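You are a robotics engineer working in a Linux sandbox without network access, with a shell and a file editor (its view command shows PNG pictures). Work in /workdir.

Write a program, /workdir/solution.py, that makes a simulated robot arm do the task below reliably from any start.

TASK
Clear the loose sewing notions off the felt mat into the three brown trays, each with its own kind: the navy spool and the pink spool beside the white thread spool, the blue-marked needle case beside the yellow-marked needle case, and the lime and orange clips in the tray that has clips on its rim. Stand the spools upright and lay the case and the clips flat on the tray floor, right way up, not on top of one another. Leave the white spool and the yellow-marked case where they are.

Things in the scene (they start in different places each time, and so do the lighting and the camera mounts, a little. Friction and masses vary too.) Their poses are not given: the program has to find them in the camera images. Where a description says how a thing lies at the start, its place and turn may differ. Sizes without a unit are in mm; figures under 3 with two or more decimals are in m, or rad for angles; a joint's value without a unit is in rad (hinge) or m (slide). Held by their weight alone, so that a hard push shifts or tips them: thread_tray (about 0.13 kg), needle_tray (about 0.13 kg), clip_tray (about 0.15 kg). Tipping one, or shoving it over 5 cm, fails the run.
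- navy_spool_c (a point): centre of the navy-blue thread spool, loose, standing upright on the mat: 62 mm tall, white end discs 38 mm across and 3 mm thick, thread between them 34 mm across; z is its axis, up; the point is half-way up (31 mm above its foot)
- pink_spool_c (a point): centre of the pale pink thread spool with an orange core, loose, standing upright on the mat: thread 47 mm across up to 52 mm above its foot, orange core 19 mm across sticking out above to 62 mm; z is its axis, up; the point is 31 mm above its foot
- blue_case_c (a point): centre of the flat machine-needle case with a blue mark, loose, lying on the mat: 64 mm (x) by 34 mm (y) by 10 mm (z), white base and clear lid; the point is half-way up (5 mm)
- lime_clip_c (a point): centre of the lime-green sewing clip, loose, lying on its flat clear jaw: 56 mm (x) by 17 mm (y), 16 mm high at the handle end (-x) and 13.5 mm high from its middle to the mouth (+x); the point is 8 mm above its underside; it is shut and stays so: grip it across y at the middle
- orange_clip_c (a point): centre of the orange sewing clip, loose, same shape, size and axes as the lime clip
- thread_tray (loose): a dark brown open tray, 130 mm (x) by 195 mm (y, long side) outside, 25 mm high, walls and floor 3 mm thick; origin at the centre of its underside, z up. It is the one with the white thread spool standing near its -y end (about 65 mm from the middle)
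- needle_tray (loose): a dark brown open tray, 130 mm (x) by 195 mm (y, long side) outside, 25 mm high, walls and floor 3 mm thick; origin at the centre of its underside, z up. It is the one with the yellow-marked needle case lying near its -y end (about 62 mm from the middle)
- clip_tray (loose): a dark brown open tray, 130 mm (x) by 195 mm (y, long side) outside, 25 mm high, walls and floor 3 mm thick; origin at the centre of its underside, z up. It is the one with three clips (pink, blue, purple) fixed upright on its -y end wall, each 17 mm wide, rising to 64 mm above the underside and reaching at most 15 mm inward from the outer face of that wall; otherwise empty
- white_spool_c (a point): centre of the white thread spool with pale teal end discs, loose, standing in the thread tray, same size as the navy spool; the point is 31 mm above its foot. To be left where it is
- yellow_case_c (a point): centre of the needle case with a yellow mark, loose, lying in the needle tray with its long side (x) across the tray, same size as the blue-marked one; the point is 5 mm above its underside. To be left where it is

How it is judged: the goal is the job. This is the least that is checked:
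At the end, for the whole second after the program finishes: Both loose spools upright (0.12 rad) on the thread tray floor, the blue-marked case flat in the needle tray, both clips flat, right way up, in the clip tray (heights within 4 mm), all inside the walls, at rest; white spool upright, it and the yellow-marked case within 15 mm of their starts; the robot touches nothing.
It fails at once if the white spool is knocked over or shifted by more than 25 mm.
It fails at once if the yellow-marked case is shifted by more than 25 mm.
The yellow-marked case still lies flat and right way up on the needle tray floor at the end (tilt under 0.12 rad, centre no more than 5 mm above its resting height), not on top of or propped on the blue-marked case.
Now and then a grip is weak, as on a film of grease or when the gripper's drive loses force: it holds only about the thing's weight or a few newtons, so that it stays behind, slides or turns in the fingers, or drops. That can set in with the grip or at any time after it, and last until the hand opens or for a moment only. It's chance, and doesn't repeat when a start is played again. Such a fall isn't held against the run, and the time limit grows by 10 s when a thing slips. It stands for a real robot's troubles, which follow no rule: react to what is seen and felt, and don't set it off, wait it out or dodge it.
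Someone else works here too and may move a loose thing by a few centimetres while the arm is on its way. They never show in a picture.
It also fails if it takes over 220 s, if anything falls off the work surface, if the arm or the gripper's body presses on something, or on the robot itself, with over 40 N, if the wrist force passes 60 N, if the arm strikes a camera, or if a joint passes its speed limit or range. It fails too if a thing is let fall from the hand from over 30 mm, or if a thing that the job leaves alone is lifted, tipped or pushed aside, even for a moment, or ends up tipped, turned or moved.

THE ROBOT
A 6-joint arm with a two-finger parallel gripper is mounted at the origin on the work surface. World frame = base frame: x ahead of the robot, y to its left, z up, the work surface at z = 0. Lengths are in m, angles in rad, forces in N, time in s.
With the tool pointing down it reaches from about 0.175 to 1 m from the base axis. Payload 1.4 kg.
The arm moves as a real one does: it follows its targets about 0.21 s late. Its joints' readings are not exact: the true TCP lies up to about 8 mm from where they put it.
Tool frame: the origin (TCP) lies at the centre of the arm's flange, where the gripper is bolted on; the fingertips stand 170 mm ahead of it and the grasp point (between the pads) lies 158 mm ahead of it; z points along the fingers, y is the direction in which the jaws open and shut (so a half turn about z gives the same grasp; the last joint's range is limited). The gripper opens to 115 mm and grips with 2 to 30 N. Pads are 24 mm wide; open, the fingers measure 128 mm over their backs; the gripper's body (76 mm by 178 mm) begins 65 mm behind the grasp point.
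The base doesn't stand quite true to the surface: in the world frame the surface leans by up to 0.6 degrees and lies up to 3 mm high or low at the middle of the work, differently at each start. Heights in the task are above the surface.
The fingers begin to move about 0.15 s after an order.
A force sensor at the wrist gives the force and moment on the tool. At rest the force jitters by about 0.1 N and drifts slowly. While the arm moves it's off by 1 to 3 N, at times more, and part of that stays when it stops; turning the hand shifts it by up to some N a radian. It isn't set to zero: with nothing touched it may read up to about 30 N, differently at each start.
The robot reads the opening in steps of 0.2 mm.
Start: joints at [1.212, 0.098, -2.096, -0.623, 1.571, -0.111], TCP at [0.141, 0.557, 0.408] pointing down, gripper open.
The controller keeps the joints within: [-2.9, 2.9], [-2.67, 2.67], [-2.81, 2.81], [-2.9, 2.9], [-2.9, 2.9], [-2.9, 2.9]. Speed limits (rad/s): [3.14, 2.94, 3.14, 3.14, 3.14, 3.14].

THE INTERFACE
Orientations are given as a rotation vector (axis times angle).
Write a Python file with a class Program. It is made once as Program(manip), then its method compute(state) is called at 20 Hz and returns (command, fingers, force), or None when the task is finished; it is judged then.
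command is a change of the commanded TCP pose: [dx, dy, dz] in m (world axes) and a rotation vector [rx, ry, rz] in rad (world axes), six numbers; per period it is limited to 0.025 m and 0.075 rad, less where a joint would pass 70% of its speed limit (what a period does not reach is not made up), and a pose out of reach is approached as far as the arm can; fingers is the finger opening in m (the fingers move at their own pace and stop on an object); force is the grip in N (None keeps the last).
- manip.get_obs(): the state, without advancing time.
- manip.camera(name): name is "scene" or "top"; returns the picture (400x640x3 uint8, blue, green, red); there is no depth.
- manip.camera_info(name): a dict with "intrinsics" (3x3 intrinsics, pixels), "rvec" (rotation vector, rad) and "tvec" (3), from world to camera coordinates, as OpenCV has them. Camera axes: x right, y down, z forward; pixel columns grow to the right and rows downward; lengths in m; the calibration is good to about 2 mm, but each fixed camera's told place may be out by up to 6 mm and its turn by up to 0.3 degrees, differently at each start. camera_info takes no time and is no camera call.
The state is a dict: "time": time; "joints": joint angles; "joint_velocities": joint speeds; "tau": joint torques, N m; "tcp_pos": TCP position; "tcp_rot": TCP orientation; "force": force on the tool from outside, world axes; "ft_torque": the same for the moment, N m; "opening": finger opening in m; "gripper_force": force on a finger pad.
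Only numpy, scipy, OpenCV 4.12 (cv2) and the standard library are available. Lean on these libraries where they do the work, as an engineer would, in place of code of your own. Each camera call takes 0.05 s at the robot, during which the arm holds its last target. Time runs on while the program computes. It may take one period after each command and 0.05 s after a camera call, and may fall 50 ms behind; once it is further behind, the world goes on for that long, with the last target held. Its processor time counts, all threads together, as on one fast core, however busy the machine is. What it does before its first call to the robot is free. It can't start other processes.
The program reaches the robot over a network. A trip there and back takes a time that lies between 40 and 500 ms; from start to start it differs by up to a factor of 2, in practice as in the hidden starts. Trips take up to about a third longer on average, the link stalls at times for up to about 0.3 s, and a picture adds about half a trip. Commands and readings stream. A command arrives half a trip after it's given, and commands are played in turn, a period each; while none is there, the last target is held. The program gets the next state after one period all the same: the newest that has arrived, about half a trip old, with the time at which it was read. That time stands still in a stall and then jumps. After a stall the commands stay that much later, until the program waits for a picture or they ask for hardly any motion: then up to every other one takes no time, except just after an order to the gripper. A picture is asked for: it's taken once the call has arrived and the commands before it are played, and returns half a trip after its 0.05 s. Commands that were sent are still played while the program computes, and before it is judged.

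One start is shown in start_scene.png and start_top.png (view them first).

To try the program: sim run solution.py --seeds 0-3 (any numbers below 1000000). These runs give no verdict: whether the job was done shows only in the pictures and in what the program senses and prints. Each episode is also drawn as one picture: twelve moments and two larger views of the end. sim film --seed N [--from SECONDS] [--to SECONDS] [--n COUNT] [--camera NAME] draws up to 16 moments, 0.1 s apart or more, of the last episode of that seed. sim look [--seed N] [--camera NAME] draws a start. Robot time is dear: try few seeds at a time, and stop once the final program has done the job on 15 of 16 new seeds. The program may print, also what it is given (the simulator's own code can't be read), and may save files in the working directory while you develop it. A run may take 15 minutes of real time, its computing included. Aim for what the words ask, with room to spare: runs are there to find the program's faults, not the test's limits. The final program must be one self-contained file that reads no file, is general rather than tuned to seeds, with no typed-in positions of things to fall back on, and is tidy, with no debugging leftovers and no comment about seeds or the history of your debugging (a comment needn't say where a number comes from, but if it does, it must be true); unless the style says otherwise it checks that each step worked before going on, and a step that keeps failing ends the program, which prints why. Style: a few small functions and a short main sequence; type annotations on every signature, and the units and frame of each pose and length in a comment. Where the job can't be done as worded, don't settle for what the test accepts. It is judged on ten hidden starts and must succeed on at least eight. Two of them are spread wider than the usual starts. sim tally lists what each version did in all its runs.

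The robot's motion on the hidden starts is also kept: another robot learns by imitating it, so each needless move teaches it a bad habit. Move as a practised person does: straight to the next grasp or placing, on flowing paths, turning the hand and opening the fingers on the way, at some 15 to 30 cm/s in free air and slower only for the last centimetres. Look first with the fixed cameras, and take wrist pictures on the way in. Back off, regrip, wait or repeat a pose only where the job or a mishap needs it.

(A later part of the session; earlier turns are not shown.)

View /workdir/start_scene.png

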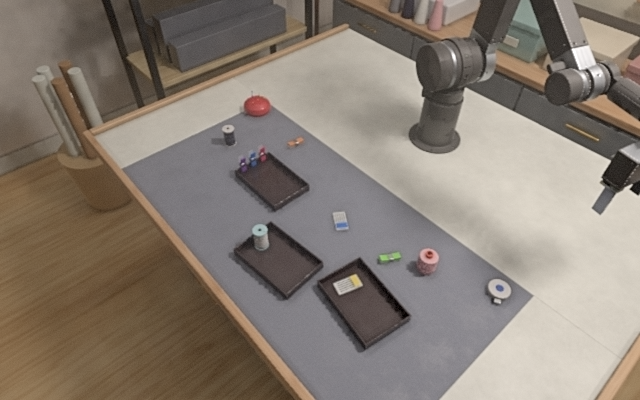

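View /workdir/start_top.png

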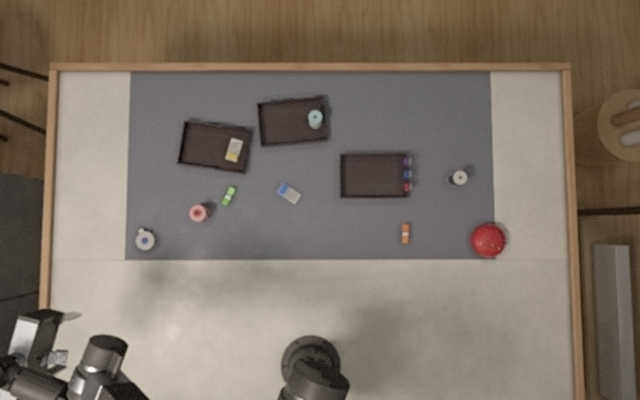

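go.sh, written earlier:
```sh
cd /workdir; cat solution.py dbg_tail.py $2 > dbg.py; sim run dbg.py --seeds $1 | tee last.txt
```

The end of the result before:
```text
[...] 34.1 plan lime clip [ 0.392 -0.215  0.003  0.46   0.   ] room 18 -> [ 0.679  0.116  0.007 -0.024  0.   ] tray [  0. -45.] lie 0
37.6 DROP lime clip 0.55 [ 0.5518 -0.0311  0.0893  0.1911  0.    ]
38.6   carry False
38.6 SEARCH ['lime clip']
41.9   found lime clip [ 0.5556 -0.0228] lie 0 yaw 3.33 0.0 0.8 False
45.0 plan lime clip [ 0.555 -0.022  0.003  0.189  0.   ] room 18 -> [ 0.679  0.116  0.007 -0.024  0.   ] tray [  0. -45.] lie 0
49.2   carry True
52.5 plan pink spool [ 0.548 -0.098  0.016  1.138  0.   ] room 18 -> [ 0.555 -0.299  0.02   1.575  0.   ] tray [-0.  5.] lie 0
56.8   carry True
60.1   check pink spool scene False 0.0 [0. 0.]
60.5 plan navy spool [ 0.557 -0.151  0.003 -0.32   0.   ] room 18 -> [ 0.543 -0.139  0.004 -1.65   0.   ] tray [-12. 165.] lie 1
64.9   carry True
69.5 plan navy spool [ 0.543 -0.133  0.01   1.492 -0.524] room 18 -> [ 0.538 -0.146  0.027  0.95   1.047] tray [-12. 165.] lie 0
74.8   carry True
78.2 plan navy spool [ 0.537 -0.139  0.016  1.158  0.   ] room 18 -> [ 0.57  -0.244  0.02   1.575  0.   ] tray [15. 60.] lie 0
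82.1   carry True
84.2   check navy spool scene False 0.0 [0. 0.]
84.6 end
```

```bash
cd /workdir && wc -l solution.py && sed -n 1,470p solution.py
```

```bash
cd /workdir && sed -n '471,$p' solution.py
```

```bash
cd /workdir && cat go.sh dbg_tail.py; sim tally; ls pics | tail -8
```

```text
1045 solution.py
"""Sort the loose sewing notions into their trays.

Things are found by matching small rendered models against the two pictures. The cameras are
aligned to each other on the things, and the arm to the cameras on the edges of the gripper.

Units are m, rad, s and N unless a comment says mm or px. Poses are in the mat frame (the world
frame as the aligned cameras see it, with z = 0 on the mat) unless a comment says otherwise.
A hand pose is [x, y, z, yaw, pitch] of the point between the fingertips: yaw is the heading of
the tool's x axis, pitch the turn about the jaw axis (0: pointing down).
"""
from __future__ import annotations

from copy import copy
from dataclasses import dataclass, replace
from itertools import permutations, product
from typing import Any, Callable, Generator, Iterable, Iterator, Sequence

import cv2
import numpy as np
from scipy.ndimage import gaussian_filter1d
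from scipy.optimize import least_squares
from scipy.spatial import cKDTree
from scipy.spatial.transform import Rotation

cv2.setNumThreads(1)

Array = np.ndarray
Colour = tuple[float, float, float]  # blue, green, red, as multiples of the mat's colour
Part = tuple[Array, Colour]  # corners of a convex piece (m, thing's frame) and its colour
Command = tuple[Array, float, float]
Steps = Generator[Command, None, Any]

PERIOD = 0.05  # s
TOOL_LENGTH = 0.170  # m, flange to fingertips
AREA_CENTRE = np.array([0.52, 0.0])  # m, middle of the region that is searched
AREA_REACH = np.array([0.30, 0.58])  # m, its half sizes
TRAY_FLOOR = 0.003  # m, thickness
TRAY_INSIDE = np.array([0.062, 0.0945])  # m, half sizes, tray's frame
HOVER = 0.105  # m, fingertip height that clears everything on the mat
TIP_GAP = 0.003  # m, least height of the fingertips over the ground
JAW_GAP = 0.010  # m, between each open finger and the thing
DROP = 0.001  # m, height from which a thing is let go
ROOM = 0.018  # m, distance from other things that counts as ample
TIGHT = 0.006  # m, least distance from other things
INNER_REACH = 0.328  # m from the base axis: nearer, just above the mat, the elbow meets its limit
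PICK_TILT, SET_TILT = -np.pi / 6, np.pi / 3  # rad, hand pitch before and after righting a fallen thing
FAST, VERTICAL, SLOW = 0.28, 0.20, 0.035  # m/s
TURN_RATE = 1.25  # rad/s
GRIP = 12.0  # N
BUMP = 10.0  # N, upward force that counts as a contact
SEEN = 0.62  # match score (1 is perfect) that counts as a sighting
FAINT = 0.4  # match score that will do for a thing that is known to be there
ATTEMPTS = 8  # per thing


class Failure(Exception):
    """A step that cannot be made to work."""


# ---------------------------------------------------------------- models of the things

def box(x: Sequence[float], y: Sequence[float], z: Sequence[float]) -> Array:
    """Every combination of the given coordinates (mm), as points in m."""
    return np.array(list(product(x, y, z))) / 1000


def drum(diameter: float, z: Sequence[float]) -> Array:
    """Rings about the z axis (mm), as points in m."""
    angles = np.linspace(0, 2 * np.pi, 20, endpoint=False)
    return np.array([(diameter / 2 * np.cos(a), diameter / 2 * np.sin(a), h)
                     for a in angles for h in z]) / 1000


def span(half: float) -> Array:
    """Values from -half to half (mm), at most 6 mm apart."""
    return np.linspace(-half, half, int(half / 3) + 2)


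def turn(axis: str, angle: float) -> Array:
    """Rotation matrix for an angle (rad) about one axis."""
    return Rotation.from_euler(axis, angle).as_matrix()


def wrap(angle: float, period: float = 2 * np.pi) -> float:
    """The equivalent angle (rad) nearest to zero."""
    return (angle + period / 2) % period - period / 2


@dataclass(frozen=True, eq=False)
class Kind:
    """Looks and shape of a thing, about its centre."""
    parts: list[Part]  # from bottom to top
    shell: Array  # m, points on its surface
    lies: tuple[Array, ...] = (np.eye(3),)  # rotations in which it can rest; the first is right
    symmetry: float = 2 * np.pi  # rad, turn after which it looks the same upright; 0 if round


MAT, FLOOR, HOLE = (1.0, 1.0, 1.0), (0.45, 0.47, 0.55), (0.5, 0.5, 0.5)
SPOOL_LIES = (np.eye(3), turn("y", np.pi / 2))
FLAT_LIES = tuple(turn("x", k * np.pi / 2) for k in (0, 1, -1, 2))


def flanged_spool(disc: Colour, thread: Colour) -> Kind:
    return Kind([(drum(38, (-31, -28)), disc), (drum(34, (-28, 28)), thread),
                 (drum(38, (28, 31)), disc), (drum(7, (31,)), HOLE)],
                np.vstack([drum(d, span(31)) for d in (38, 19)]), SPOOL_LIES, 0.0)


def needle_case(mark: Colour) -> Kind:
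    return Kind([(box((-32, 32), (-17, 17), (-5, 1)), (1.42, 1.45, 1.45)),
                 (box((-29, -11), (-15, 15), (4,)), mark)],
                box(span(32), span(17), (-5, 5)), FLAT_LIES)


def sewing_clip(colour: Colour) -> Kind:
    """The coloured jaw (mouth and handle) and the spring; the clear jaw hardly shows."""
    sides = (-8.5, 8.5)
    return Kind([(box((2, 28), sides, (-2.5, 5.5)), colour),
                 (np.vstack([box((-28,), sides, (4.5, 8)), box((2,), sides, (1.5, 5.5))]), colour),
                 (box((-3.5, 3.5), (-7, 7), (1, 6)), (1.3, 1.35, 1.35))],
                box(span(28), span(8.5), (-8, 0, 6)), FLAT_LIES)


TRAY = Kind([(box((-65, 65), (-97.5, 97.5), (-12.5, 12.5)), FLOOR)],
            np.vstack([box((-63.5, 63.5), span(96), span(12.5)),
                       box(span(63.5), (-96, 96), span(12.5))]), symmetry=np.pi)
RIM_CLIPS = Kind([], box(span(48), (-10.5, 0, 10.5), span(21)))
KINDS = {
    "pincushion": Kind([(drum(92, (-25, 0)), (0.35, 0.35, 1.15))],
                       np.vstack([drum(d, span(25)) for d in (96, 64, 32)]), symmetry=0.0),
    "white spool": flanged_spool((1.55, 1.6, 1.35), (1.3, 1.3, 1.3)),
    "yellow case": needle_case((0.85, 1.48, 1.62)),
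    "pink spool": Kind([(drum(36, (-31, -29)), (0.68, 0.8, 1.45)), (drum(47, (-29, 20)), (1.24, 1.26, 1.62)),
                        (drum(19, (21, 31)), (0.72, 0.82, 1.45)), (drum(8, (31,)), (0.3, 0.3, 0.7))],
                       np.vstack([drum(47, span(26) - 5), drum(19, span(31))]), SPOOL_LIES, 0.0),
    "navy spool": flanged_spool((1.65, 1.65, 1.65), (0.62, 0.56, 0.56)),
    "blue case": needle_case((1.45, 1.0, 0.72)),
    "lime clip": sewing_clip((0.82, 1.45, 1.08)),
    "orange clip": sewing_clip((0.78, 1.12, 1.62)),
    "tape measure": Kind([(drum(54, (-9, 9)), (1.55, 1.55, 1.55)), (drum(18, (9,)), (1.1, 0.7, 0.5))],
                         np.vstack([drum(d, span(9)) for d in (76, 54, 27)]), symmetry=0.0),
}
HOME = {"pink spool": "thread tray", "navy spool": "thread tray", "blue case": "needle tray",
        "lime clip": "clip tray", "orange clip": "clip tray"}


@dataclass(frozen=True, eq=False)
class Thing:
    """A thing at rest."""
    kind: Kind
    xy: Array  # m, centre
    yaw: float = 0.0  # rad
    lie: int = 0  # index into kind.lies
    ground: float = 0.0  # m, height of what it rests on
    score: float = 0.0  # how well it matched the picture

    @property
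    def rotation(self) -> Array:
        return turn("z", self.yaw) @ self.kind.lies[self.lie]

    @property
    def centre(self) -> Array:
        return np.array([*self.xy, self.ground - (self.kind.shell @ self.kind.lies[self.lie][2]).min()])

    @property
    def round(self) -> bool:
        return self.kind.symmetry == 0 and self.lie == 0

    def place(self, points: Array) -> Array:
        """Points (m) from the thing's frame into the mat frame."""
        return points @ self.rotation.T + self.centre

    def width(self, yaw: float) -> float:
        """Its size (m) between the jaws of a hand with this yaw (rad)."""
        return float(np.ptp(self.place(self.kind.shell) @ turn("z", yaw)[:, 1]))


def inside(tray: Thing, xy: Array) -> bool:
    """Whether a point (m) lies between the tray's walls."""
    return bool(np.all(abs((xy - tray.xy) @ tray.rotation[:2, :2]) < TRAY_INSIDE))


# ---------------------------------------------------------------- finding things in pictures

@dataclass(frozen=True)
class Camera:
    matrix: Array  # direction in the mat frame -> homogeneous pixel
    eye: Array  # m

    def project(self, points: Array) -> Array:
        """Pixels of points (m)."""
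        image = (points - self.eye) @ self.matrix.T
        return image[..., :2] / image[..., 2:]

    def ray(self, pixel: Array) -> Array:
        direction = np.linalg.solve(self.matrix, [*pixel, 1])
        return direction / np.linalg.norm(direction)

    def unproject(self, pixel: Array, z: float) -> Array:
        """The xy (m) at which a pixel's ray has height z (m)."""
        direction = self.ray(pixel)
        return (self.eye + direction * (z - self.eye[2]) / direction[2])[:2]

    def corrected(self, error: Array, plane: Array) -> Camera:
        """Turned by error[:3] (rad), shifted by error[3:] (m), and with z counted from a plane."""
        shear = np.array([[1, 0, 0], [0, 1, 0], [plane[1], plane[2], 1]])
        eye = self.eye + error[3:]
        return Camera(self.matrix @ cv2.Rodrigues(error[:3])[0] @ shear,
                      eye - [0, 0, plane_height(plane, eye[:2])])


def plane_height(plane: Array, xy: Array) -> float:
    """World height (m) at xy (m) of a plane: height at AREA_CENTRE (m), slope in x, slope in y."""
    return plane[0] + (xy - AREA_CENTRE) @ plane[1:]


def blur(image: Array, sigma: float) -> Array:
    return cv2.GaussianBlur(image, (0, 0), sigma)


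def colours(image: Array) -> Array:
    """Local contrast and two hue channels, all little changed by soft shadows."""
    mix = np.array([[0.4, 0.9, 0.7], [0, -1.6, 1.6], [1.4, -0.7, -0.7]], np.float32)
    channels = blur(cv2.transform(np.log(image + 0.25), mix), 0.7)
    channels[..., 0] -= blur(channels[..., 0], 5)
    return channels


def brown_edges(image: Array) -> Array:
    """Outlines of reddish areas: the trays without their shadows."""
    image = blur(image, 0.8)
    redness = 10 * np.clip(image[..., 2] / (image.mean(axis=2) + 1e-3) - 1, 0, 0.06)
    return (blur(redness, 1) - blur(redness, 4))[..., None]


class View:
    """A picture, scaled to the mat's colour, and the camera that took it."""

    def __init__(self, camera: Camera, picture: Array) -> None:
        self.camera = camera
        grid = AREA_CENTRE + 0.8 * AREA_REACH * np.mgrid[-1:1:25j, -1:1:25j].reshape(2, -1).T
        pixels = camera.project(np.pad(grid, ((0, 0), (0, 1)))).astype(int)
        columns, rows = np.clip(pixels, 0, (picture.shape[1] - 1, picture.shape[0] - 1)).T
        self.image = (picture / np.median(picture[rows, columns], axis=0)).astype(np.float32)
        self.usable = np.ones(picture.shape[:2], np.float32)
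        self.filtered: dict[Callable, Array] = {}

    def features(self, method: Callable[[Array], Array]) -> Array:
        if method not in self.filtered:
            self.filtered[method] = method(self.image)
        return self.filtered[method]

    def sample(self, points: Array) -> Array:
        """The colours seen at a grid of points (m)."""
        return cv2.remap(self.image, self.camera.project(points).astype(np.float32), None, cv2.INTER_CUBIC)

    def without(self, things: Iterable[Thing]) -> View:
        """The same view with known things left out, so that they aren't taken for others."""
        view = copy(self)
        view.usable = self.usable.copy()
        for thing in things:
            outline = cv2.convexHull(np.rint(self.camera.project(thing.place(thing.kind.shell))).astype(np.int32))
            cv2.fillConvexPoly(view.usable, outline, 0)
            cv2.polylines(view.usable, [outline], True, 0, 10 if thing.kind is TRAY else 2)
        return view

    def changed_since(self, earlier: View) -> View:
        """The same view with only those places left in that have changed or were left out earlier."""
        changed = np.linalg.norm(self.features(colours) - earlier.features(colours), axis=2) > 0.25
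        view = copy(self)
        view.usable = self.usable * cv2.dilate((changed | (earlier.usable == 0)).astype(np.uint8), np.ones((15, 15)))
        return view


def render(camera: Camera, thing: Thing) -> tuple[Array, Array, Array]:
    """A patch showing the thing, the share of each pixel it covers, and the patch's corner (px)."""
    from_above = (camera.eye - thing.centre) @ thing.rotation[:, 2] > 0
    faces = []
    for corners, colour in thing.kind.parts[::1 if from_above else -1]:
        points = thing.place(corners)
        lit = points[:, 2] > points[:, 2].max() - max(0.003, 0.3 * np.ptp(points[:, 2]))
        faces += [(camera.project(points), 0.7 * np.array(colour)), (camera.project(points[lit]), colour)]
    pixels = np.vstack([outline for outline, _ in faces])
    corner = np.floor(pixels.min(axis=0)).astype(int) - 7
    size = np.ceil(pixels.max(axis=0)).astype(int) + 8 - corner
    fine = np.empty((4 * size[1], 4 * size[0], 4), np.float32)
    fine[:] = (*(FLOOR if thing.ground else MAT), 0)
    for outline, colour in faces:
        fixed_point = np.rint(((outline - corner + 0.5) * 4 - 0.5) * 16).astype(np.int32)
        cv2.fillConvexPoly(fine, cv2.convexHull(fixed_point), (*colour, 1), shift=4)
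    patch = blur(cv2.resize(fine, tuple(size), interpolation=cv2.INTER_AREA), 0.7)
    grey = patch[..., :3].mean(axis=2, keepdims=True)
    return grey + blur(patch[..., :3] - grey, 0.9), patch[..., 3], corner


def vertex(before: float, at: float, after: float) -> float:
    """Where, in steps from the middle sample, the parabola through three samples peaks."""
    return float(np.clip(0.5 * (after - before) / max(2 * at - before - after, 1e-6), -1, 1))


def match(view: View, thing: Thing, reach: float | Array) -> Thing:
    """The thing shifted by up to reach (m) to where it fits the picture best."""
    patch, cover, corner = render(view.camera, thing)
    method = brown_edges if thing.kind is TRAY else colours
    template = method(patch)
    weight = np.minimum(10 * blur(abs(template[..., 0]) if thing.kind is TRAY else cover, 2.2), 1)
    pixel = view.camera.project(thing.centre)
    limits = np.pad(np.array(list(product((-1, 1), repeat=2))) * reach, ((0, 0), (0, 1)))
    shifts = view.camera.project(thing.centre + limits) - pixel
    low = np.maximum(corner + np.floor(shifts.min(axis=0)).astype(int), 0)
    high = np.maximum(corner + weight.shape[::-1] + np.ceil(shifts.max(axis=0)).astype(int), 0)
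    region = np.s_[low[1]:high[1], low[0]:high[0]]
    usable = view.usable[region]
    if np.any(np.less(usable.shape, weight.shape)):
        return replace(thing, score=0.0)
    window = view.features(method)[region] * usable[..., None]
    weighted = template * weight[..., None]
    common, found, expected = (cv2.matchTemplate(image, kernel, cv2.TM_CCORR) for image, kernel in (
        (window, weighted), (np.einsum("ijk,ijk->ij", window, window), weight),
        (0.4 + 0.6 * usable, (weighted * template).sum(axis=2))))
    scores = 2 * common / (found + expected)
    _, score, _, (x, y) = cv2.minMaxLoc(scores)
    scores = np.pad(scores, 1, mode="reflect")
    peak = np.array([x + vertex(*scores[y + 1, x:x + 3]), y + vertex(*scores[y:y + 3, x + 1])])
    return replace(thing, xy=view.camera.unproject(pixel + low + peak - corner, thing.centre[2]), score=score)


def best(things: Iterable[Thing]) -> Thing:
    return max(things, key=lambda thing: thing.score)


def refine(view: View, thing: Thing, reach: float = 0.01) -> Thing:
    """Polish the place (by up to reach, m) and yaw of a thing that is roughly known."""
    thing = match(view, thing, reach)
    for step in () if thing.round else (0.15, 0.06):  # rad
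        scores = [match(view, replace(thing, yaw=thing.yaw + k * step), 0.006).score for k in (-1, 0, 1)]
        thing = replace(thing, yaw=thing.yaw + step * vertex(*scores))
    return match(view, thing, 0.006)


def locate(view: View, thing: Thing, reach: float | Array) -> Thing:
    """Find a thing, turned any way, within reach (m) of where it is."""
    period = thing.kind.symmetry if thing.lie == 0 else 2 * np.pi
    yaws = [0.0] if thing.round else np.arange(0, period - 0.01, np.pi / (18 if thing.kind is TRAY else 8))
    return refine(view, best(match(view, replace(thing, yaw=yaw), reach) for yaw in yaws))


def has_fallen(view: View, thing: Thing) -> bool:
    """Whether a spool taken to be upright fits the picture better lying down."""
    return thing.round and locate(view, replace(thing, lie=1), 0.04).score > thing.score


def read_clip(top: View, clip: Thing) -> Thing:
    """Tell how a clip lies from the breadth of its colour at both ends and in the middle: the
    spring breaks the colour on top only, and from the side the handle is thin and off centre."""
    across = np.arange(-16, 17, 2)  # mm
    grid = box((-16, 0, 16), across, (0,)).reshape(3, -1, 3) @ turn("z", clip.yaw).T + clip.centre
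    hue = np.array(clip.kind.parts[0][1]) - np.mean(clip.kind.parts[0][1])
    colour = np.maximum((top.sample(grid) - (FLOOR if clip.ground else MAT)) @ hue, 1e-6)
    (first, middle, last), offsets = colour.sum(axis=1), colour @ across / colour.sum(axis=1)
    if middle > 0.75 * (first + last) / 2:
        return replace(clip, lie=3)
    if min(first, last) > 0.72 * max(first, last):
        return clip
    return replace(clip, yaw=clip.yaw + np.pi * (first > last), lie=2 if offsets[0] > offsets[2] else 1)


def read_spool(scene: View, spool: Thing) -> Thing:
    """Tell the ends of a lying flanged spool apart: only its top has a hole."""
    facing = np.sign((scene.camera.eye - spool.centre) @ spool.rotation[:, 2])
    middle, rim = (scene.sample(spool.place(drum(d, (31 * facing,)))[None]).mean(axis=2) for d in (4, 22))
    has_hole = middle.min() < 0.8 * np.median(rim)
    return spool if has_hole == (facing > 0) else replace(spool, yaw=spool.yaw + np.pi)


def grounded(thing: Thing, trays: Iterable[Thing]) -> Thing:
    return replace(thing, ground=TRAY_FLOOR if any(inside(tray, thing.xy) for tray in trays) else 0.0)


def find_dropped(name: str, top: View, scene: View, trays: Sequence[Thing]) -> Thing:
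    """Find a thing that may lie anywhere and anyhow."""
    kind, is_clip = KINDS[name], name.endswith("clip")
    regions = [(AREA_CENTRE, 0.0, AREA_REACH)] + [(tray.xy, TRAY_FLOOR, 0.09) for tray in trays]
    guesses = [refine(top, grounded(locate(top, Thing(kind, xy, 0.0, lie, ground), reach), trays))
               for lie in range(1 if is_clip else len(kind.lies)) for xy, ground, reach in regions]
    guesses += [refine(top, replace(guess, yaw=guess.yaw + np.pi)) for guess in guesses if guess.lie]
    thing = max(guesses, key=lambda guess: guess.score + match(scene, guess, 0.004).score)
    if thing.score < FAINT:
        raise Failure(f"the {name} is lost from sight")
    if is_clip:
        return read_clip(top, thing)
    return read_spool(scene, thing) if name == "navy spool" and thing.lie else thing


def find_trays(top: View) -> dict[str, Thing]:
    """The three trays, told apart by what they hold, with -y at the end that holds it."""
    ends: list[Thing] = []
    for _ in range(3):
        tray = refine(top, locate(top.without(ends), Thing(TRAY, AREA_CENTRE), AREA_REACH))
        ends += [tray, replace(tray, yaw=tray.yaw + np.pi)]
    found = {}
    for name, resident in (("needle tray", "yellow case"), ("thread tray", "white spool")):
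        guesses = [Thing(KINDS[resident], end.place(np.array([0, -0.063, 0]))[:2], ground=TRAY_FLOOR)
                   for end in ends]
        found[name], found[resident] = max(zip(ends, (locate(top, guess, 0.035) for guess in guesses)),
                                           key=lambda pair: pair[1].score)
        ends = [end for end in ends if end.xy is not found[name].xy]

    def hue_spread(rim: Thing) -> float:
        seen = top.sample(rim.place(RIM_CLIPS.shell)[None])[0]
        return float((seen - seen.mean(axis=1, keepdims=True)).var(axis=0).sum())

    rims = [Thing(RIM_CLIPS, end.place(np.array([0, -0.093, 0]))[:2], end.yaw, ground=0.022) for end in ends]
    found["clip tray"], found["rim clips"] = max(zip(ends, rims), key=lambda pair: hue_spread(pair[1]))
    return found


def survey(top: View) -> dict[str, Thing]:
    """Everything on the mat at the start."""
    things = find_trays(top)
    top = top.without([things["rim clips"]])
    for name, kind in KINDS.items():
        if name not in things:
            things[name] = locate(top, Thing(kind, AREA_CENTRE), AREA_REACH)
        if things[name].score > FAINT:
            top = top.without([things[name]])
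        elif name in ("pincushion", "tape measure"):
            del things[name]
        else:
            raise Failure(f"cannot find the {name}")
    return things


def align(top: Camera, scene: Camera, pixels: Array, heights: Array) -> tuple[Camera, Camera, Array]:
    """Both cameras and the mat's plane, adjusted to points seen at pixels[point, camera] (px)
    that lie at known heights (m) over the mat."""
    spread = np.array(2 * (3 * [0.003] + 3 * [0.0035]) + [0.003, 0.006, 0.006])  # rad and m, expected errors
    start = np.array([top.unproject(pixel, z) for pixel, z in zip(pixels[:, 0], heights)])

    def model(x: Array) -> tuple[Camera, Camera, Array]:
        error = x[:15] * spread
        return top.corrected(error[:6], error[12:]), scene.corrected(error[6:12], error[12:]), error[12:]

    def misfit(x: Array) -> Array:
        points = np.c_[start + x[15:].reshape(-1, 2) / 1000, heights]
        projected = np.stack([camera.project(points) for camera in model(x)[:2]], axis=1)
        return np.r_[x[:15], (projected - pixels).ravel() / 0.2]

    x = np.zeros(15 + start.size)
    for loss in ("soft_l1", "cauchy"):
        x = least_squares(misfit, x, loss=loss, f_scale=3, ftol=1e-4).x
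    return model(x)


def hand_edges(eye: Array) -> tuple[Array, Array]:
    """Both ends (m, tool frame) of short pieces of the hand's edges that face an eye (m, tool frame)."""
    # mm, fitted to pictures and touches: the body's half sizes, top and bottom, its end plates, the wrist's cap
    x, y, top, bottom, plate, cap_radius, cap = 19.8, 88.5, 0.6, 73.9, 83.0, 22.5, -82.5
    lines = []
    for a in (-1, 1):
        side, end = 1000 * eye[0] * a > x, 1000 * eye[1] * a > y
        lines += [((-x, a * plate, top), (x, a * plate, top)),
                  ((-x, a * y, bottom if end else top), (x, a * y, bottom if end else top))]
        lines += [((a * x, -y, bottom), (a * x, y, bottom))] if side else []
        for b in (-1, 1):
            lines += [((a * x, b * 28, top), (a * x, b * y, top))]
            lines += [((a * x, b * y, top), (a * x, b * y, bottom))] if side or 1000 * eye[1] * b > y else []
    pieces = np.linspace(*np.array(lines).transpose(1, 0, 2), 9) / 1000
    ring = drum(2 * cap_radius, (cap,))
    return (np.vstack([pieces[:-1].reshape(-1, 3), ring]),
```

```text
            np.vstack([pieces[1:].reshape(-1, 3), np.roll(ring, 1, axis=0)]))


def hand_ray(view: View, flange: Array, rotation: Array) -> Array:
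    """Direction from the camera to the flange, which is expected at flange (m)."""
    log = np.log(view.image + 0.18)
    layers = blur(log.mean(axis=2), 0.6), 4 * blur(log[..., 2] - log[..., 0], 1.0)
    slopes = np.dstack([cv2.Sobel(layer, -1, *order) / 8 for layer in layers for order in ((1, 0), (0, 1))])
    first, last = (view.camera.project(ends @ rotation.T + flange)
                   for ends in hand_edges((view.camera.eye - flange) @ rotation))
    length = np.linalg.norm(last - first, axis=1)
    normal = (last - first)[:, ::-1] * (1, -1) / length[:, None]
    shift = np.zeros(2)
    for step, count in ((0.7, 13), (0.2, 4), (0.05, 4)):  # px
        shifts = shift + step * np.mgrid[-count:count + 1, -count:count + 1].reshape(2, -1).T
        samples = cv2.remap(slopes, ((first + last) / 2 + shifts[:, None]).astype(np.float32), None, cv2.INTER_CUBIC)
        strength = np.hypot((samples[..., :2] * normal).sum(axis=2), (samples[..., 2:] * normal).sum(axis=2))
        shift = shifts[np.argmax(np.tanh(strength / 0.2) @ length)]
    return view.camera.ray(view.camera.project(flange) + shift)


def find_flange(views: Sequence[View], flange: Array, rotation: Array) -> Array | None:
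    """Where (m) both cameras see the flange; None if they disagree."""
    across = [np.eye(3) - np.outer(ray, ray) for ray in (hand_ray(view, flange, rotation) for view in views)]
    point = np.linalg.solve(sum(across), sum(a @ view.camera.eye for a, view in zip(across, views)))
    return point if np.linalg.norm(across[0] @ (point - views[0].camera.eye)) < 0.0025 else None


# ---------------------------------------------------------------- choosing poses

def hand_rotation(pose: Array) -> Array:
    return turn("z", pose[3]) @ turn("y", pose[4]) @ np.diag([1.0, -1.0, -1.0])


def hand_points(pose: Array, opening: float) -> Array:
    """Points (m) on the fingers, opened to opening (m), and on the underside of the body."""
    middle = 500 * opening + 3.5  # mm
    local = np.vstack([box((-12, 0, 12), (-middle, middle), (0, -12, -30, -55)),
                       box((-20, 20), np.linspace(-89, 89, 9), (-88,)), box((-62, -40), (-14, 14), (-80,))])
    return local @ hand_rotation(pose).T + pose[:3]


def room(obstacles: cKDTree, points: Array) -> Array:
    """Least distance (m), up to ROOM, from each set of points (m) to an obstacle."""
    return np.minimum(ROOM, obstacles.query(points, distance_upper_bound=ROOM)[0].min(axis=-1))


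def azimuth(xy: Array) -> float:
    return float(np.arctan2(xy[1], xy[0]))


def nearest_yaw(yaw: float, previous: float, xy: Array) -> float:
    """Yaw or its half turn (rad): the one nearer the previous yaw that the last joint allows at xy (m)."""
    options = previous + wrap(yaw - previous, np.pi) + np.pi * np.arange(-2, 3)
    allowed = options[abs(options - azimuth(xy)) < 2.5]
    return allowed[np.argmin(abs(allowed - previous))]


@dataclass(frozen=True)
class Grasp:
    pose: Array  # hand pose
    width: float  # m, of the thing between the jaws
    opening: float  # m, on the way in and out
    room: float  # m, between the open hand and other things


def make_grasp(thing: Thing, pose: Array, gap: float, obstacles: cKDTree) -> Grasp:
    """The grasp at a hand pose, with a gap (m) between each open finger and the thing."""
    width = thing.width(pose[3])
    return Grasp(pose, width, width + 2 * gap, float(room(obstacles, hand_points(pose, width + 2 * gap))))


def plan_grasp(thing: Thing, obstacles: cKDTree, previous: float, liked: float) -> Grasp:
    """A grasp from above. previous (rad) is the hand's yaw before, liked (rad) the best one for a spool."""
    if thing.round:  # yaw (rad), slide along the pads (m), handicap (m)
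        options = [(liked + angle, 0.0, 0.002 * abs(angle)) for angle in np.arange(-6, 6) * np.pi / 12]
    else:
        options = [(thing.yaw, slide, 0.2 * abs(slide)) for slide in (0.0, -0.014, 0.014)]
        options += [(thing.yaw + np.pi / 2, slide, 0.007 + 0.2 * abs(slide)) for slide in (0.0, -0.009, 0.009)]
    height = thing.ground + (0.016 if thing.round else TIP_GAP)
    rated = []
    for (yaw, slide, handicap), gap in product(options, (JAW_GAP, 0.006)):
        xy = thing.xy + slide * turn("z", yaw)[:2, 0]
        grasp = make_grasp(thing, np.array([*xy, height, nearest_yaw(yaw, previous, xy), 0.0]), gap, obstacles)
        rated.append((min(grasp.room, gap + 0.003) - handicap, grasp))
    return max(rated, key=lambda entry: entry[0])[1]


def carried(thing: Thing, grasp: Array, yaw: float, pitch: float, ground: float) -> tuple[Array, Thing] | None:
    """Hand pose and thing when the thing, gripped at the hand pose grasp, is set down at xy = 0
    on ground (m) with the hand at yaw and pitch (rad); None if it could not rest so."""
    change = hand_rotation(np.array([0, 0, 0, yaw, pitch])) @ hand_rotation(grasp).T
    for lie, resting in enumerate(thing.kind.lies):
        spin = change @ thing.rotation @ resting.T
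        if spin[2, 2] > 0.9:
            placed = Thing(thing.kind, np.zeros(2), azimuth(spin[:2, 0]), lie, ground)
            tip = placed.centre + change @ (grasp[:3] - thing.centre) + [0, 0, DROP]
            lowest = ground + TIP_GAP + 0.012 * abs(np.sin(pitch))
            return np.array([*tip[:2], max(tip[2], lowest), yaw, pitch]), placed
    return None


def plan_tilted_grasp(thing: Thing, obstacles: cKDTree) -> Grasp | None:
    """A grasp of a fallen thing from which a quarter turn of the hand brings it nearer to upright."""
    depth = min(0.010, (thing.centre[2] - thing.ground - 0.008) / np.cos(PICK_TILT))
    grasps = []
    for k in range(4):
        sideways = wrap(thing.yaw + k * np.pi / 2 - azimuth(thing.xy))
        pose = np.array([*thing.centre, azimuth(thing.xy) + sideways, PICK_TILT])
        pose[:3] += depth * hand_rotation(pose)[:, 2]
        result = carried(thing, pose, pose[3], SET_TILT, 0.0)
        if result and result[1].lie in ((1, 2) if thing.lie == 3 else (0,)) and abs(sideways) < 2.1:
            grasps.append(make_grasp(thing, pose, JAW_GAP, obstacles))
    grasps = [grasp for grasp in grasps if grasp.room > 2 * TIGHT and np.linalg.norm(thing.xy) > 0.42]
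    return max(grasps, key=lambda grasp: grasp.room, default=None)


def plan_goals(thing: Thing, grasp: Grasp, turns: Sequence[tuple[float, float, float]], spots: Array,
               handicaps: Array, ground: float, obstacles: cKDTree) -> Iterator[tuple[Array, Thing]]:
    """Hand poses that set the gripped thing down, best first, each with the thing as it then lies.
    turns are the hand's (yaw, pitch, handicap), spots (m) the thing's xy; handicaps (m) count against room."""
    rated = []
    for yaw, pitch, handicap in turns:
        pose, placed = carried(thing, grasp.pose, yaw, pitch, ground)
        shell = placed.place(thing.kind.shell)
        points = np.vstack([hand_points(pose, grasp.opening), shell[shell[:, 2] < ground + 0.004]])
        rooms = room(obstacles, points + np.pad(spots, ((0, 0), (0, 1)))[:, None])
        rated += [(space - handicap - cost, xy, pose, placed)
                  for space, cost, xy in zip(rooms, handicaps, spots) if space > TIGHT]
    for _, xy, pose, placed in sorted(rated, key=lambda entry: -entry[0]):
        yield pose + [*xy, 0, 0, 0], replace(placed, xy=xy)


def tray_goals(thing: Thing, grasp: Grasp, tray: Thing, obstacles: cKDTree) -> Iterator[tuple[Array, Thing]]:
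    """Places in a tray, by preference on its middle line, near its -y end, flat things lying across it."""
    yaw = tray.yaw + (np.pi / 2 if thing.round else grasp.pose[3] - thing.yaw)
    turns = [(nearest_yaw(yaw + angle, grasp.pose[3], tray.xy), 0.0, 0.004 * angle) for angle in (0, np.pi / 2)]
    spots = box(np.arange(-30, 31, 15), np.arange(-50, 71, 5), (0,))  # tray's frame
    handicaps = 0.08 * abs(spots[:, 0]) + 0.03 * spots[:, 1]
    return plan_goals(thing, grasp, turns, tray.place(spots)[:, :2], handicaps, TRAY_FLOOR, obstacles)


def mat_goals(thing: Thing, grasp: Grasp, trays: Sequence[Thing], obstacles: cKDTree) -> Iterator[tuple[Array, Thing]]:
    """Free places on the mat near a fallen thing; a tilted hand sets it down a quarter turn further."""
    spots = np.array([radius * turn("z", angle)[:2, 0] for radius in np.arange(0.44, 0.63, 0.03)
                      for angle in np.arange(-0.7, 0.71, 0.05)])
    free = cKDTree(obstacles.data[:, :2]).query(spots)[0] > 0.055
    spots = spots[free & [not any(inside(tray, spot) for tray in trays) for spot in spots]]
    for spot in sorted(spots, key=lambda spot: np.linalg.norm(spot - thing.xy))[:40]:
        pitch, angles = (SET_TILT, np.arange(-2, 3) * 0.6) if grasp.pose[4] else (0.0, np.arange(-3, 4) * 0.7)
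        turns = [(yaw, pitch, 0.001 * abs(yaw - grasp.pose[3])) for yaw in azimuth(spot) + angles]
        for goal, placed in plan_goals(thing, grasp, turns, spot[None], np.zeros(1), 0.0, obstacles):
            if room(obstacles, hand_points(goal, grasp.opening)) >= ROOM and (
                    placed.lie == 0 or plan_tilted_grasp(placed, obstacles)):
                yield goal, placed


def tallest(points: Array, start: Array, end: Array, distance: float) -> float:
    """Height (m) of the highest of the points (m) within a distance (m) of the line between two poses."""
    way = end[:2] - start[:2]
    along = np.clip((points[:, :2] - start[:2]) @ way / max(way @ way, 1e-9), 0, 1)
    near = np.linalg.norm(points[:, :2] - start[:2] - along[:, None] * way, axis=1) < distance
    return points[near, 2].max(initial=0.0)


def shortest_order(names: Sequence[str], things: dict[str, Thing], start: Array) -> list[str]:
    """The names in the order that makes the shortest trip from start (m)."""
    def empty_travel(order: Sequence[str]) -> float:
        origins = [start[:2]] + [things[HOME[name]].xy for name in order]
        return sum(np.linalg.norm(things[name].xy - origin) for name, origin in zip(order, origins))

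    return list(min(permutations(names), key=empty_travel))


# ---------------------------------------------------------------- moving the arm

class Arm:
    """Turns hand poses in the mat frame into a stream of commands."""

    def __init__(self, state: dict[str, Any]) -> None:
        self.state = state
        self.opening = float(state["opening"])  # m, as ordered
        self.plane = np.zeros(3)  # the mat in the world frame, see plane_height
        self.sightings: list[tuple[Array, Array]] = []  # m: xy, and seen minus read position there
        self.target = self.read_pose()  # last hand pose ordered, in the arm's own frame

    def read_pose(self) -> Array:
        """The hand pose as read, in the arm's own frame."""
        rotation = Rotation.from_rotvec(self.state["tcp_rot"]).as_matrix()
        yaw = np.arctan2(rotation[0, 1], -rotation[1, 1])
        return np.array([*(self.state["tcp_pos"] + TOOL_LENGTH * rotation[:, 2]), yaw, np.arcsin(-rotation[2, 0])])

    def offset(self, xy: Array) -> Array:
        """What to add to a hand pose near xy (m) to get from the arm's frame to the mat frame."""
        shift = np.zeros(3)
        if self.sightings:
            places, shifts = map(np.array, zip(*self.sightings))
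            shift = np.average(shifts, axis=0, weights=1 / (0.04 + ((places - xy) ** 2).sum(axis=1)))
        return np.array([*shift[:2], shift[2] - plane_height(self.plane, xy), 0, 0])

    @property
    def pose(self) -> Array:
        return self.target + self.offset(self.target[:2])

    def step(self, target: Array) -> Command:
        """The command that leads to a hand pose in the arm's own frame."""
        old, new = hand_rotation(self.target), hand_rotation(target)
        shift = target[:3] - self.target[:3] - TOOL_LENGTH * (new[:, 2] - old[:, 2])
        self.target = target
        return np.r_[shift, Rotation.from_matrix(new @ old.T).as_rotvec()], self.opening, GRIP

    def wait(self, seconds: float, until: Callable[[], bool] = lambda: False) -> Steps:
        """Hold still; returns whether the condition came true in time."""
        for _ in range(round(seconds / PERIOD)):
            if until():
                return True
            yield self.step(self.target)
        return until()

    def move(self, legs: Sequence[tuple[Array, float]], stop: Callable[[], bool] = lambda: False) -> Steps:
        """Pass through (hand pose, speed in m/s) pairs with rounded corners; returns False if
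        the stop condition cut the move short."""
        poses = np.array([self.target] + [pose - self.offset(pose[:2]) for pose, _ in legs])
        durations = [max(np.linalg.norm(change[:3]) / speed, abs(change[3]) / TURN_RATE,
                         abs(change[4]) / (0.6 * TURN_RATE), 1e-3)
                     for change, (_, speed) in zip(np.diff(poses, axis=0), legs)]
        times = np.cumsum([0.0] + durations)
        ticks = np.arange(-5 * PERIOD, times[-1] + 6 * PERIOD, PERIOD)
        path = np.stack([np.interp(ticks, times, column) for column in poses.T], axis=1)
        path[:, :2] *= np.maximum(1, INNER_REACH / np.linalg.norm(path[:, :2], axis=1))[:, None]
        velocity = np.zeros(5)
        for target in gaussian_filter1d(path, 2.5, axis=0, mode="nearest", radius=5)[1:]:
            if stop():
                velocity[2] = 0.016 if velocity[2] < -0.002 else max(velocity[2], 0)  # undo what is still under way
                for share in (0.9, 0.7, 0.5, 0.25):
                    yield self.step(self.target + share * velocity)
                return False
            velocity = target - self.target
            yield self.step(target)
        return True

    def closed_on(self, grasp: Grasp) -> bool:
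        """Whether the fingers stand as far apart as the thing is wide."""
        return 0.86 * grasp.width < self.state["opening"] < grasp.width + 0.005

    def grip(self, grasp: Grasp) -> Steps:
        """Close the fingers; returns whether they hold the thing firmly."""
        def firm() -> bool:
            return self.closed_on(grasp) and self.state["gripper_force"] > 0.7 * GRIP

        self.opening = 0.0
        yield from self.wait(2.5, lambda: self.state["opening"] < grasp.width + 0.005)
        return (yield from self.wait(0.6, firm))

    def release(self, grasp: Grasp) -> Steps:
        """Open the fingers once the arm has caught up; returns whether the thing was between them till then."""
        width, openings = max(grasp.width, self.state["opening"]), []

        def is_open() -> bool:
            openings.append(self.state["opening"])
            return openings[-1] > width + 0.002

        yield from self.wait(0.1)
        self.opening = width + grasp.opening - grasp.width
        if not (yield from self.wait(3.0, is_open)):
            raise Failure("the fingers do not open")
        return min(openings) > 0.6 * grasp.width

    def bump_sensor(self) -> Callable[[], bool]:
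< truncated lines 270-286 >
...(error[:3]) > 0.004:
            self.target = self.target + error


def at_height(pose: Array, z: float) -> Array:
    """The hand pose moved to height z (m)."""
    return np.array([pose[0], pose[1], z, pose[3], pose[4]])


def descent(pose: Array) -> list[tuple[Array, float]]:
    """Legs that come straight down to a hand pose, slowly at the end."""
    return [(at_height(pose, pose[2] + 0.008), VERTICAL), (pose, SLOW)]


# ---------------------------------------------------------------- the job

class Program:
    def __init__(self, manip: Any) -> None:
        self.manip = manip
        self.arm = Arm(manip.get_obs())
        self.cameras: dict[str, Camera] = {}
        self.background: View | None = None  # the first top view, less the things to be moved
        self.things: dict[str, Thing] = {}
        self.placed: set[str] = set()  # set down in their trays
        self.checked: set[str] = set()  # and seen to lie well there
        self.attempts = dict.fromkeys(HOME, 0)
        self.searched: set[str] = set()  # found by the last search and not touched since
        self.steps = self.run()

    def compute(self, state: dict[str, Any]) -> Command | None:
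        self.arm.state = state
        try:
            return next(self.steps, None)
        except Failure as failure:
            print(f"Giving up: {failure}.")
            return None

    def run(self) -> Steps:
        """The main sequence."""
        self.first_look()
        while len(self.checked) < len(HOME):
            if len(self.placed) == len(HOME):
                yield from self.final_check()
                continue
            name = self.choose()
            self.attempts[name] += 1
            if self.attempts[name] > ATTEMPTS:
                raise Failure(f"the {name} is not in its tray after {ATTEMPTS} attempts")
            if (yield from self.approach(name)):
                yield from self.transfer(name)
        print("All five things are in their trays.")

    # -- looking

    def view(self, camera: str) -> View:
        view = View(self.cameras[camera], self.manip.camera(camera))
        self.arm.state = self.manip.get_obs()
        return view

    def first_look(self) -> None:
        """Find everything and align the cameras on it."""
        for name in ("top", "scene"):
            info = self.manip.camera_info(name)
            rotation = Rotation.from_rotvec(np.ravel(info["rvec"])).as_matrix()
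            self.cameras[name] = Camera(info["intrinsics"] @ rotation, -rotation.T @ np.ravel(info["tvec"]))
        top, scene = self.view("top"), self.view("scene")
        things = survey(top)
        self.background = top.without(things[name] for name in HOME)
        pairs = [(things[name], refine(scene, things[name], 0.03)) for name in (*HOME, "white spool", "yellow case")]
        pairs = [pair for pair in pairs if pair[1].score > FAINT]
        if len(pairs) < 4:
            raise Failure("too few things show in both cameras to align them")
        pixels = np.array([(top.camera.project(a.centre), scene.camera.project(b.centre)) for a, b in pairs])
        self.cameras["top"], self.cameras["scene"], self.arm.plane = align(
            top.camera, scene.camera, pixels, np.array([a.centre[2] for a, _ in pairs]))
        for name, thing in things.items():
            xy = self.cameras["top"].unproject(top.camera.project(thing.centre), thing.centre[2])
            self.things[name] = replace(thing, xy=xy)

    def sight_hand(self) -> Steps:
        """Note how far the hand is seen from where the arm reads it; returns the views used."""
        arm = self.arm
        for _ in range(4):
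            yield from arm.wait(0.25)
            views = {camera: self.view(camera) for camera in ("top", "scene")}
            arm.resync()
            read, rotation = np.array(arm.state["tcp_pos"]), Rotation.from_rotvec(arm.state["tcp_rot"]).as_matrix()
            seen = find_flange(list(views.values()), read + arm.offset(read[:2])[:3], rotation)
            if seen is not None:
                arm.sightings.append((read[:2], seen - read + [0, 0, plane_height(arm.plane, read[:2])]))
            if arm.sightings:
                return views
            yield from arm.move([(arm.pose - [0, 0, 0, np.copysign(0.5, arm.pose[3] - azimuth(arm.pose)), 0], FAST)])
        raise Failure("the cameras do not agree on where the hand is")

    def waiting(self) -> list[str]:
        return [name for name in HOME if name not in self.placed]

    def trays(self) -> list[Thing]:
        return [thing for thing in self.things.values() if thing.kind is TRAY]

    def others(self, names: Iterable[str]) -> list[Thing]:
        """All but the trays and the named things."""
        return [thing for name, thing in self.things.items() if thing.kind is not TRAY and name not in names]

    def obstacles(self, name: str) -> cKDTree:
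        """Points (m) on everything but the named thing."""
        return cKDTree(np.vstack([thing.place(thing.kind.shell)
                                  for other, thing in self.things.items() if other != name]), balanced_tree=False)

    def track(self, name: str, view: View, sure: float) -> bool:
        """Follow a thing that may have been shifted, if its new place scores over sure; returns whether it shows."""
        old, view = self.things[name], view.without(self.others([name]))
        if old.lie and old.kind.symmetry:  # a fallen clip or case shows too poorly in one picture
            return True
        new = match(view, old, 0.07)
        if np.linalg.norm(new.xy - old.xy) < 0.004 and new.score > FAINT:
            self.things[name] = new if new.score > sure else old
            return True
        new = locate(view, old, 0.07)
        if new.score < sure or has_fallen(view, new):
            return False
        self.things[name] = grounded(replace(new, yaw=old.yaw + wrap(new.yaw - old.yaw, np.pi)) if old.lie else new,
                                     self.trays())
        return True

    def lies_well(self, name: str) -> bool:
        """Whether a thing is right way up in its tray, clear of the walls and its neighbours."""
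        thing = self.things[name]
        return (thing.lie == 0 and inside(self.things[HOME[name]], thing.xy)
                and room(self.obstacles(name), thing.place(thing.kind.shell)) > 0.004)

    def check_placed(self, view: View) -> None:
        """Tick off the placed things that show upright where they were put."""
        for name in sorted(self.placed - self.checked):
            thing, clear = self.things[name], view.without(self.others([name]))
            seen = refine(clear, thing)
            if seen.score > SEEN and not has_fallen(clear, seen):
                self.things[name] = seen
                if self.lies_well(name):
                    self.checked.add(name)

    def search(self, names: Iterable[str]) -> Steps:
        """Draw the hand back out of the cameras' way and find things that may lie anywhere, anyhow."""
        here = self.arm.pose
        xy = np.array([0.19, np.copysign(max(abs(here[1]), 0.28), here[1])])
        aside = np.array([*xy, 0.14, nearest_yaw(0.0, here[3], xy), 0.0])
        yield from self.arm.move([(at_height(here, max(here[2], HOVER)), VERTICAL), (aside, FAST)])
        names = sorted(names)
        top, scene = (self.view(camera).without(self.others(names)) for camera in ("top", "scene"))
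        top = top.changed_since(self.background)
        self.arm.resync()
        for name in names:
            self.things[name] = find_dropped(name, top, scene, self.trays())
            top = top.without([self.things[name]])
        self.searched = set(names)
        for name in names:
            for group in (self.placed, self.checked):
                (group.add if self.lies_well(name) else group.discard)(name)

    def viewpoint(self, pose: Array) -> Array:
        """A hand pose above the given one that doesn't hide the spot from the scene camera."""
        away = pose[:2] - self.cameras["scene"].eye[:2]
        return np.array([*(pose[:2] + 0.025 * away / np.linalg.norm(away)), HOVER, pose[3], pose[4]])

    def final_check(self) -> Steps:
        here = self.arm.pose
        yield from self.arm.move([(at_height(here, 0.075), VERTICAL), (self.viewpoint(here) + [0, 0, 0.03, 0, 0], FAST)])
        for camera in ("scene", "top"):
            if self.placed - self.checked:
                self.check_placed(self.view(camera))
        if self.placed - self.checked:
            yield from self.search(self.placed - self.checked)

    # -- handling

    def first_grasp(self, name: str) -> Grasp:
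        """The grasp to head for; a spool's is turned so that the scene camera sees between the fingers."""
        thing = self.things[name]
        sight = azimuth(self.cameras["scene"].eye[:2] - thing.xy)
        return plan_grasp(thing, self.obstacles(name), self.arm.pose[3] / 2, sight + 0.2)

    def choose(self) -> str:
        """The thing to take next: one that has given trouble, or else the next on the shortest trip,
        provided that the fingers have room."""
        order = shortest_order(self.waiting(), self.things, self.arm.pose)
        order.sort(key=lambda name: self.attempts[name] == 0)
        return next((name for name in order if self.first_grasp(name).room > 1.5 * TIGHT), order[0])

    def approach(self, name: str) -> Steps:
        """Go over a thing, setting the fingers on the way, and look at it again; returns whether it shows."""
        arm, thing = self.arm, self.things[name]
        grasp = (thing.lie and plan_tilted_grasp(thing, self.obstacles(name))) or self.first_grasp(name)
        hover = self.viewpoint(grasp.pose)
        rise = [(at_height(arm.pose, HOVER - 0.01), VERTICAL)] if arm.pose[2] < HOVER - 0.02 else []
        for command in arm.move([*rise, (hover, FAST)]):
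            if arm.pose[2] > HOVER - 0.02:
                arm.opening = grasp.opening
            yield command
        return (yield from self.look(name))

    def look(self, name: str) -> Steps:
        """From the viewpoint, make sure of the hand's place, the thing and what is in its tray."""
        arm, views = self.arm, {}
        if arm.pose[4] == 0 and all(np.linalg.norm(xy - arm.pose[:2]) > 0.3 for xy, _ in arm.sightings):
            views = yield from self.sight_hand()
        neighbours = {other for other in self.placed if HOME[other] == HOME[name]}
        for camera in ("scene", "top"):
            if camera not in views and (camera == "scene" or neighbours - self.checked):
                views[camera] = self.view(camera)
            if camera in views:
                self.check_placed(views[camera])
        doubtful = neighbours - self.checked
        for other in self.waiting():
            if other != name and np.linalg.norm(self.things[other].xy - arm.pose[:2]) < 0.2:
                self.track(other, views["scene"], SEEN + 0.15)
        if not self.track(name, views["scene"], SEEN) and name not in self.searched:
            doubtful.add(name)
        self.searched.discard(name)
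        if doubtful:
            yield from self.search(doubtful)
        return not doubtful

    def plan(self, name: str) -> tuple[Grasp, Array, Thing]:
        """Grasp, hand pose for letting go, and the thing there: in its tray if it is upright,
        else turned towards upright on the mat, or laid where that can be done."""
        thing, obstacles, yaw = self.things[name], self.obstacles(name), self.arm.pose[3]
        grasp = (thing.lie and plan_tilted_grasp(thing, obstacles)) or plan_grasp(thing, obstacles, yaw, yaw)
        if grasp.room < TIGHT:
            raise Failure(f"there is no room for the fingers around the {name}")
        if thing.lie == 0:
            goal = next(tray_goals(thing, grasp, self.things[HOME[name]], obstacles), None)
        else:
            goal = next(mat_goals(thing, grasp, self.trays(), obstacles), None)
        if goal is None:
            raise Failure(f"there is no free place for the {name}")
        return grasp, *goal

    def clear_height(self, name: str, start: Array, end: Array) -> float:
        """Height (m) that passes over all but the named thing between two poses, with a wider
        berth for things that someone may yet shift."""
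        heights = [tallest(thing.place(thing.kind.shell), start, end, 0.09 if other in self.waiting() else 0.052)
                   for other, thing in self.things.items() if other != name]
        return max(*heights, 0.015) + 0.022

    def pick(self, name: str, grasp: Grasp) -> Steps:
        """Come down from the viewpoint and grip; returns whether the hold is firm."""
        arm, thing = self.arm, self.things[name]
        arm.opening = grasp.opening
        height = max(self.clear_height(name, arm.pose, grasp.pose), 2 * thing.centre[2] + 0.025, 0.06)
        if not (yield from arm.move([(at_height(grasp.pose, height), VERTICAL), *descent(grasp.pose)],
                                    arm.bump_sensor())):
            yield from arm.back_off()
        if (yield from arm.grip(grasp)):
            return True
        if not arm.closed_on(grasp):
            return False
        print(f"The grip on the {name} is weak; taking hold again.")
        yield from arm.release(grasp)
        yield from arm.wait(0.5, lambda: arm.state["opening"] > grasp.width + 0.008)
        return (yield from arm.grip(grasp))

    def carry(self, name: str, grasp: Grasp, goal: Array) -> Steps:
        """Take the gripped thing to the hand pose goal; returns whether it stayed in the fingers."""
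        arm = self.arm
        lift = self.clear_height(name, grasp.pose, goal) + grasp.pose[2] - self.things[name].ground
        height = max(lift, HOVER - 0.02) if goal[4] else lift
        legs = [(at_height(grasp.pose, height), VERTICAL), (at_height(goal, height), FAST), *descent(goal)]
        return (yield from arm.move(legs, lambda: arm.state["opening"] < 0.6 * grasp.width))

    def transfer(self, name: str) -> Steps:
        """Move a thing one stage on, starting from the viewpoint above it."""
        arm = self.arm
        grasp, goal, placed = self.plan(name)
        if not (yield from self.pick(name, grasp)):
            print(f"No hold on the {name}.")
            yield from arm.release(grasp)
            yield from self.search([name])
        elif (yield from self.carry(name, grasp, goal)) and (yield from arm.release(grasp)):
            self.things[name] = placed
            if self.lies_well(name):
                self.placed.add(name)
            elif goal[4] and placed.lie == 0 and not placed.round:  # it may have been turned the wrong way
                yield from self.search([name])
        else:
            print(f"The {name} slipped out of the fingers.")
            left_behind = np.linalg.norm(arm.read_pose()[:2] - grasp.pose[:2]) < 0.04
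            if not left_behind:
                self.checked.clear()
                yield from self.search([name])
```

```text
cd /workdir; cat solution.py dbg_tail.py $2 > dbg.py; sim run dbg.py --seeds $1 | tee last.txt
for i in $(awk '/ id /{print $2}' last.txt); do echo == $i; cat data/r$i.txt; done > last.log


import pickle as _pk, time as _tm, os as _os
_P = Program
np.set_printoptions(precision=4, suppress=True, linewidth=200)
class Program(_P):
    def __init__(s, m):
        super().__init__(m); s.id=int(abs(s.arm.state['force'][0])*1e4); print('id',s.id)
        s.ft=open('data/r%d.txt'%s.id,'w',buffering=1); s.fb=open('data/s%d.pkl'%s.id,'wb',buffering=0)
    def say(s,*a): print('%.1f'%s.arm.state['time'],*a,file=s.ft)
    def dump(s,*a): s.fb.write(_pk.dumps(a))
    def view(s,c):
        pic=s.manip.camera(c); s.arm.state=s.manip.get_obs()
        s.dump('pic',s.arm.state['time'],c,pic,s.cameras[c].matrix,s.cameras[c].eye,s.arm.state,{n:(t.xy,t.yaw,t.lie,t.ground) for n,t in s.things.items()}); return View(s.cameras[c],pic)
    def first_look(s):
        super().first_look(); s.say('first',{n[:6]:round(t.score,2) for n,t in s.things.items()},s.arm.plane)
    def sight_hand(s):
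        n=len(s.arm.sightings); r=yield from super().sight_hand(); s.say('hand',(s.arm.sightings[-1][1]*1000).round(1) if len(s.arm.sightings)>n else None, ((s.arm.read_pose()-s.arm.target)[:3]*1000).round(1)); return r
    def track(s,n,v,u):
        o=s.things[n]; k=super().track(n,v,u); t=s.things[n]
        s.say('track' if u==SEEN else '  (other)',n,k,round(t.score,2),((t.xy-o.xy)*1000).round(1),round(wrap(t.yaw-o.yaw,np.pi),2)); return k
    def check_placed(s,v):
        N=s.placed-s.checked; o=dict(s.things); super().check_placed(v)
        for n in N: s.say('  check',n,'top' if v.camera is s.cameras['top'] else 'scene',n in s.checked,round(s.things[n].score,2),((s.things[n].xy-o[n].xy)*1000).round(1))
    def search(s,names):
        names=list(names); s.say('SEARCH',names); r=yield from super().search(names)
        for n in names: t=s.things[n]; s.say('  found',n,t.xy,'lie',t.lie,'yaw',round(t.yaw,2),t.ground,round(t.score,2),n in s.placed)
        return r
    def plan(s,n):
        g,goal,p=r=super().plan(n); T=s.things[HOME[n]]
        s.say('plan',n,g.pose.round(3),'room %.0f'%(g.room*1000),'->',goal.round(3),'tray',((p.xy-T.xy)@T.rotation[:2,:2]*1000).round(),'lie',p.lie); return r
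    def pick(s,n,g):
        r=yield from super().pick(n,g); s.say('  pick',r,'op %.1f/%.1f gf %.1f'%(s.arm.state['opening']*1000,g.width*1000,s.arm.state['gripper_force'])); return r
    def carry(s,*a):
        r=yield from super().carry(*a); s.say('  carry',r); return r
    def compute(s,st):
        t=_tm.process_time(); o=super().compute(st); t=_tm.process_time()-t
        s.dump('log',st,s.arm.pose,s.arm.opening,t,s.arm.target)
        if o is None: s.say('end')
        return o
versions 1-1: 2 runs
version 2, probe.py: 14 runs, on seeds 2-15; peak wrist force 0 N, highest fall 0 mm, largest shift of a thing to be left alone 0 mm
version 3, probe2.py: 1 runs, on seeds 0; peak wrist force 41 N, highest fall 0 mm, largest shift of a thing to be left alone 0 mm
version 4, probe3.py: 5 runs, on seeds 0-4; peak wrist force 40 N, highest fall 0 mm, largest shift of a thing to be left alone 0 mm
version 5, dbg.py: 2 runs, on seeds 0-1; peak wrist force 11 N, highest fall 0 mm, largest shift of a thing to be left alone 0 mm
version 6, dbg.py: 8 runs, on seeds 1-8; peak wrist force 66 N, highest fall 3 mm, largest shift of a thing to be left alone 152 mm
version 7, dbg.py: 4 runs, on seeds 2-5; peak wrist force 7 N, highest fall 0 mm, largest shift of a thing to be left alone 0 mm
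version 8, dbg.py: 1 runs, on seeds 0; peak wrist force 14 N, highest fall 0 mm, largest shift of a thing to be left alone 0 mm
version 9, dbg.py: 3 runs, on seeds 3-5; peak wrist force 24 N, highest fall 11 mm, largest shift of a thing to be left alone 1 mm
version 10, dbg.py: 1 runs, on seeds 3; peak wrist force 7 N, highest fall 6 mm, largest shift of a thing to be left alone 1 mm
version 11, dbg.py: 1 runs, on seeds 5; peak wrist force 7 N, highest fall 11 mm, largest shift of a thing to be left alone 0 mm
version 12, dbg.py: 1 runs, on seeds 20; peak wrist force 62 N, highest fall 47 mm, largest shift of a thing to be left alone 0 mm
version 13, dbg.py: 4 runs, on seeds 21-24; peak wrist force 32 N, highest fall 72 mm, largest shift of a thing to be left alone 0 mm
The program as it stands hasn't run.
part_0_2.png
part_1_6.png
part_2_3.png
part_3_4.png
part_4_7.png
part_5_6.png
part_6_2.png
part_7_0.png
```

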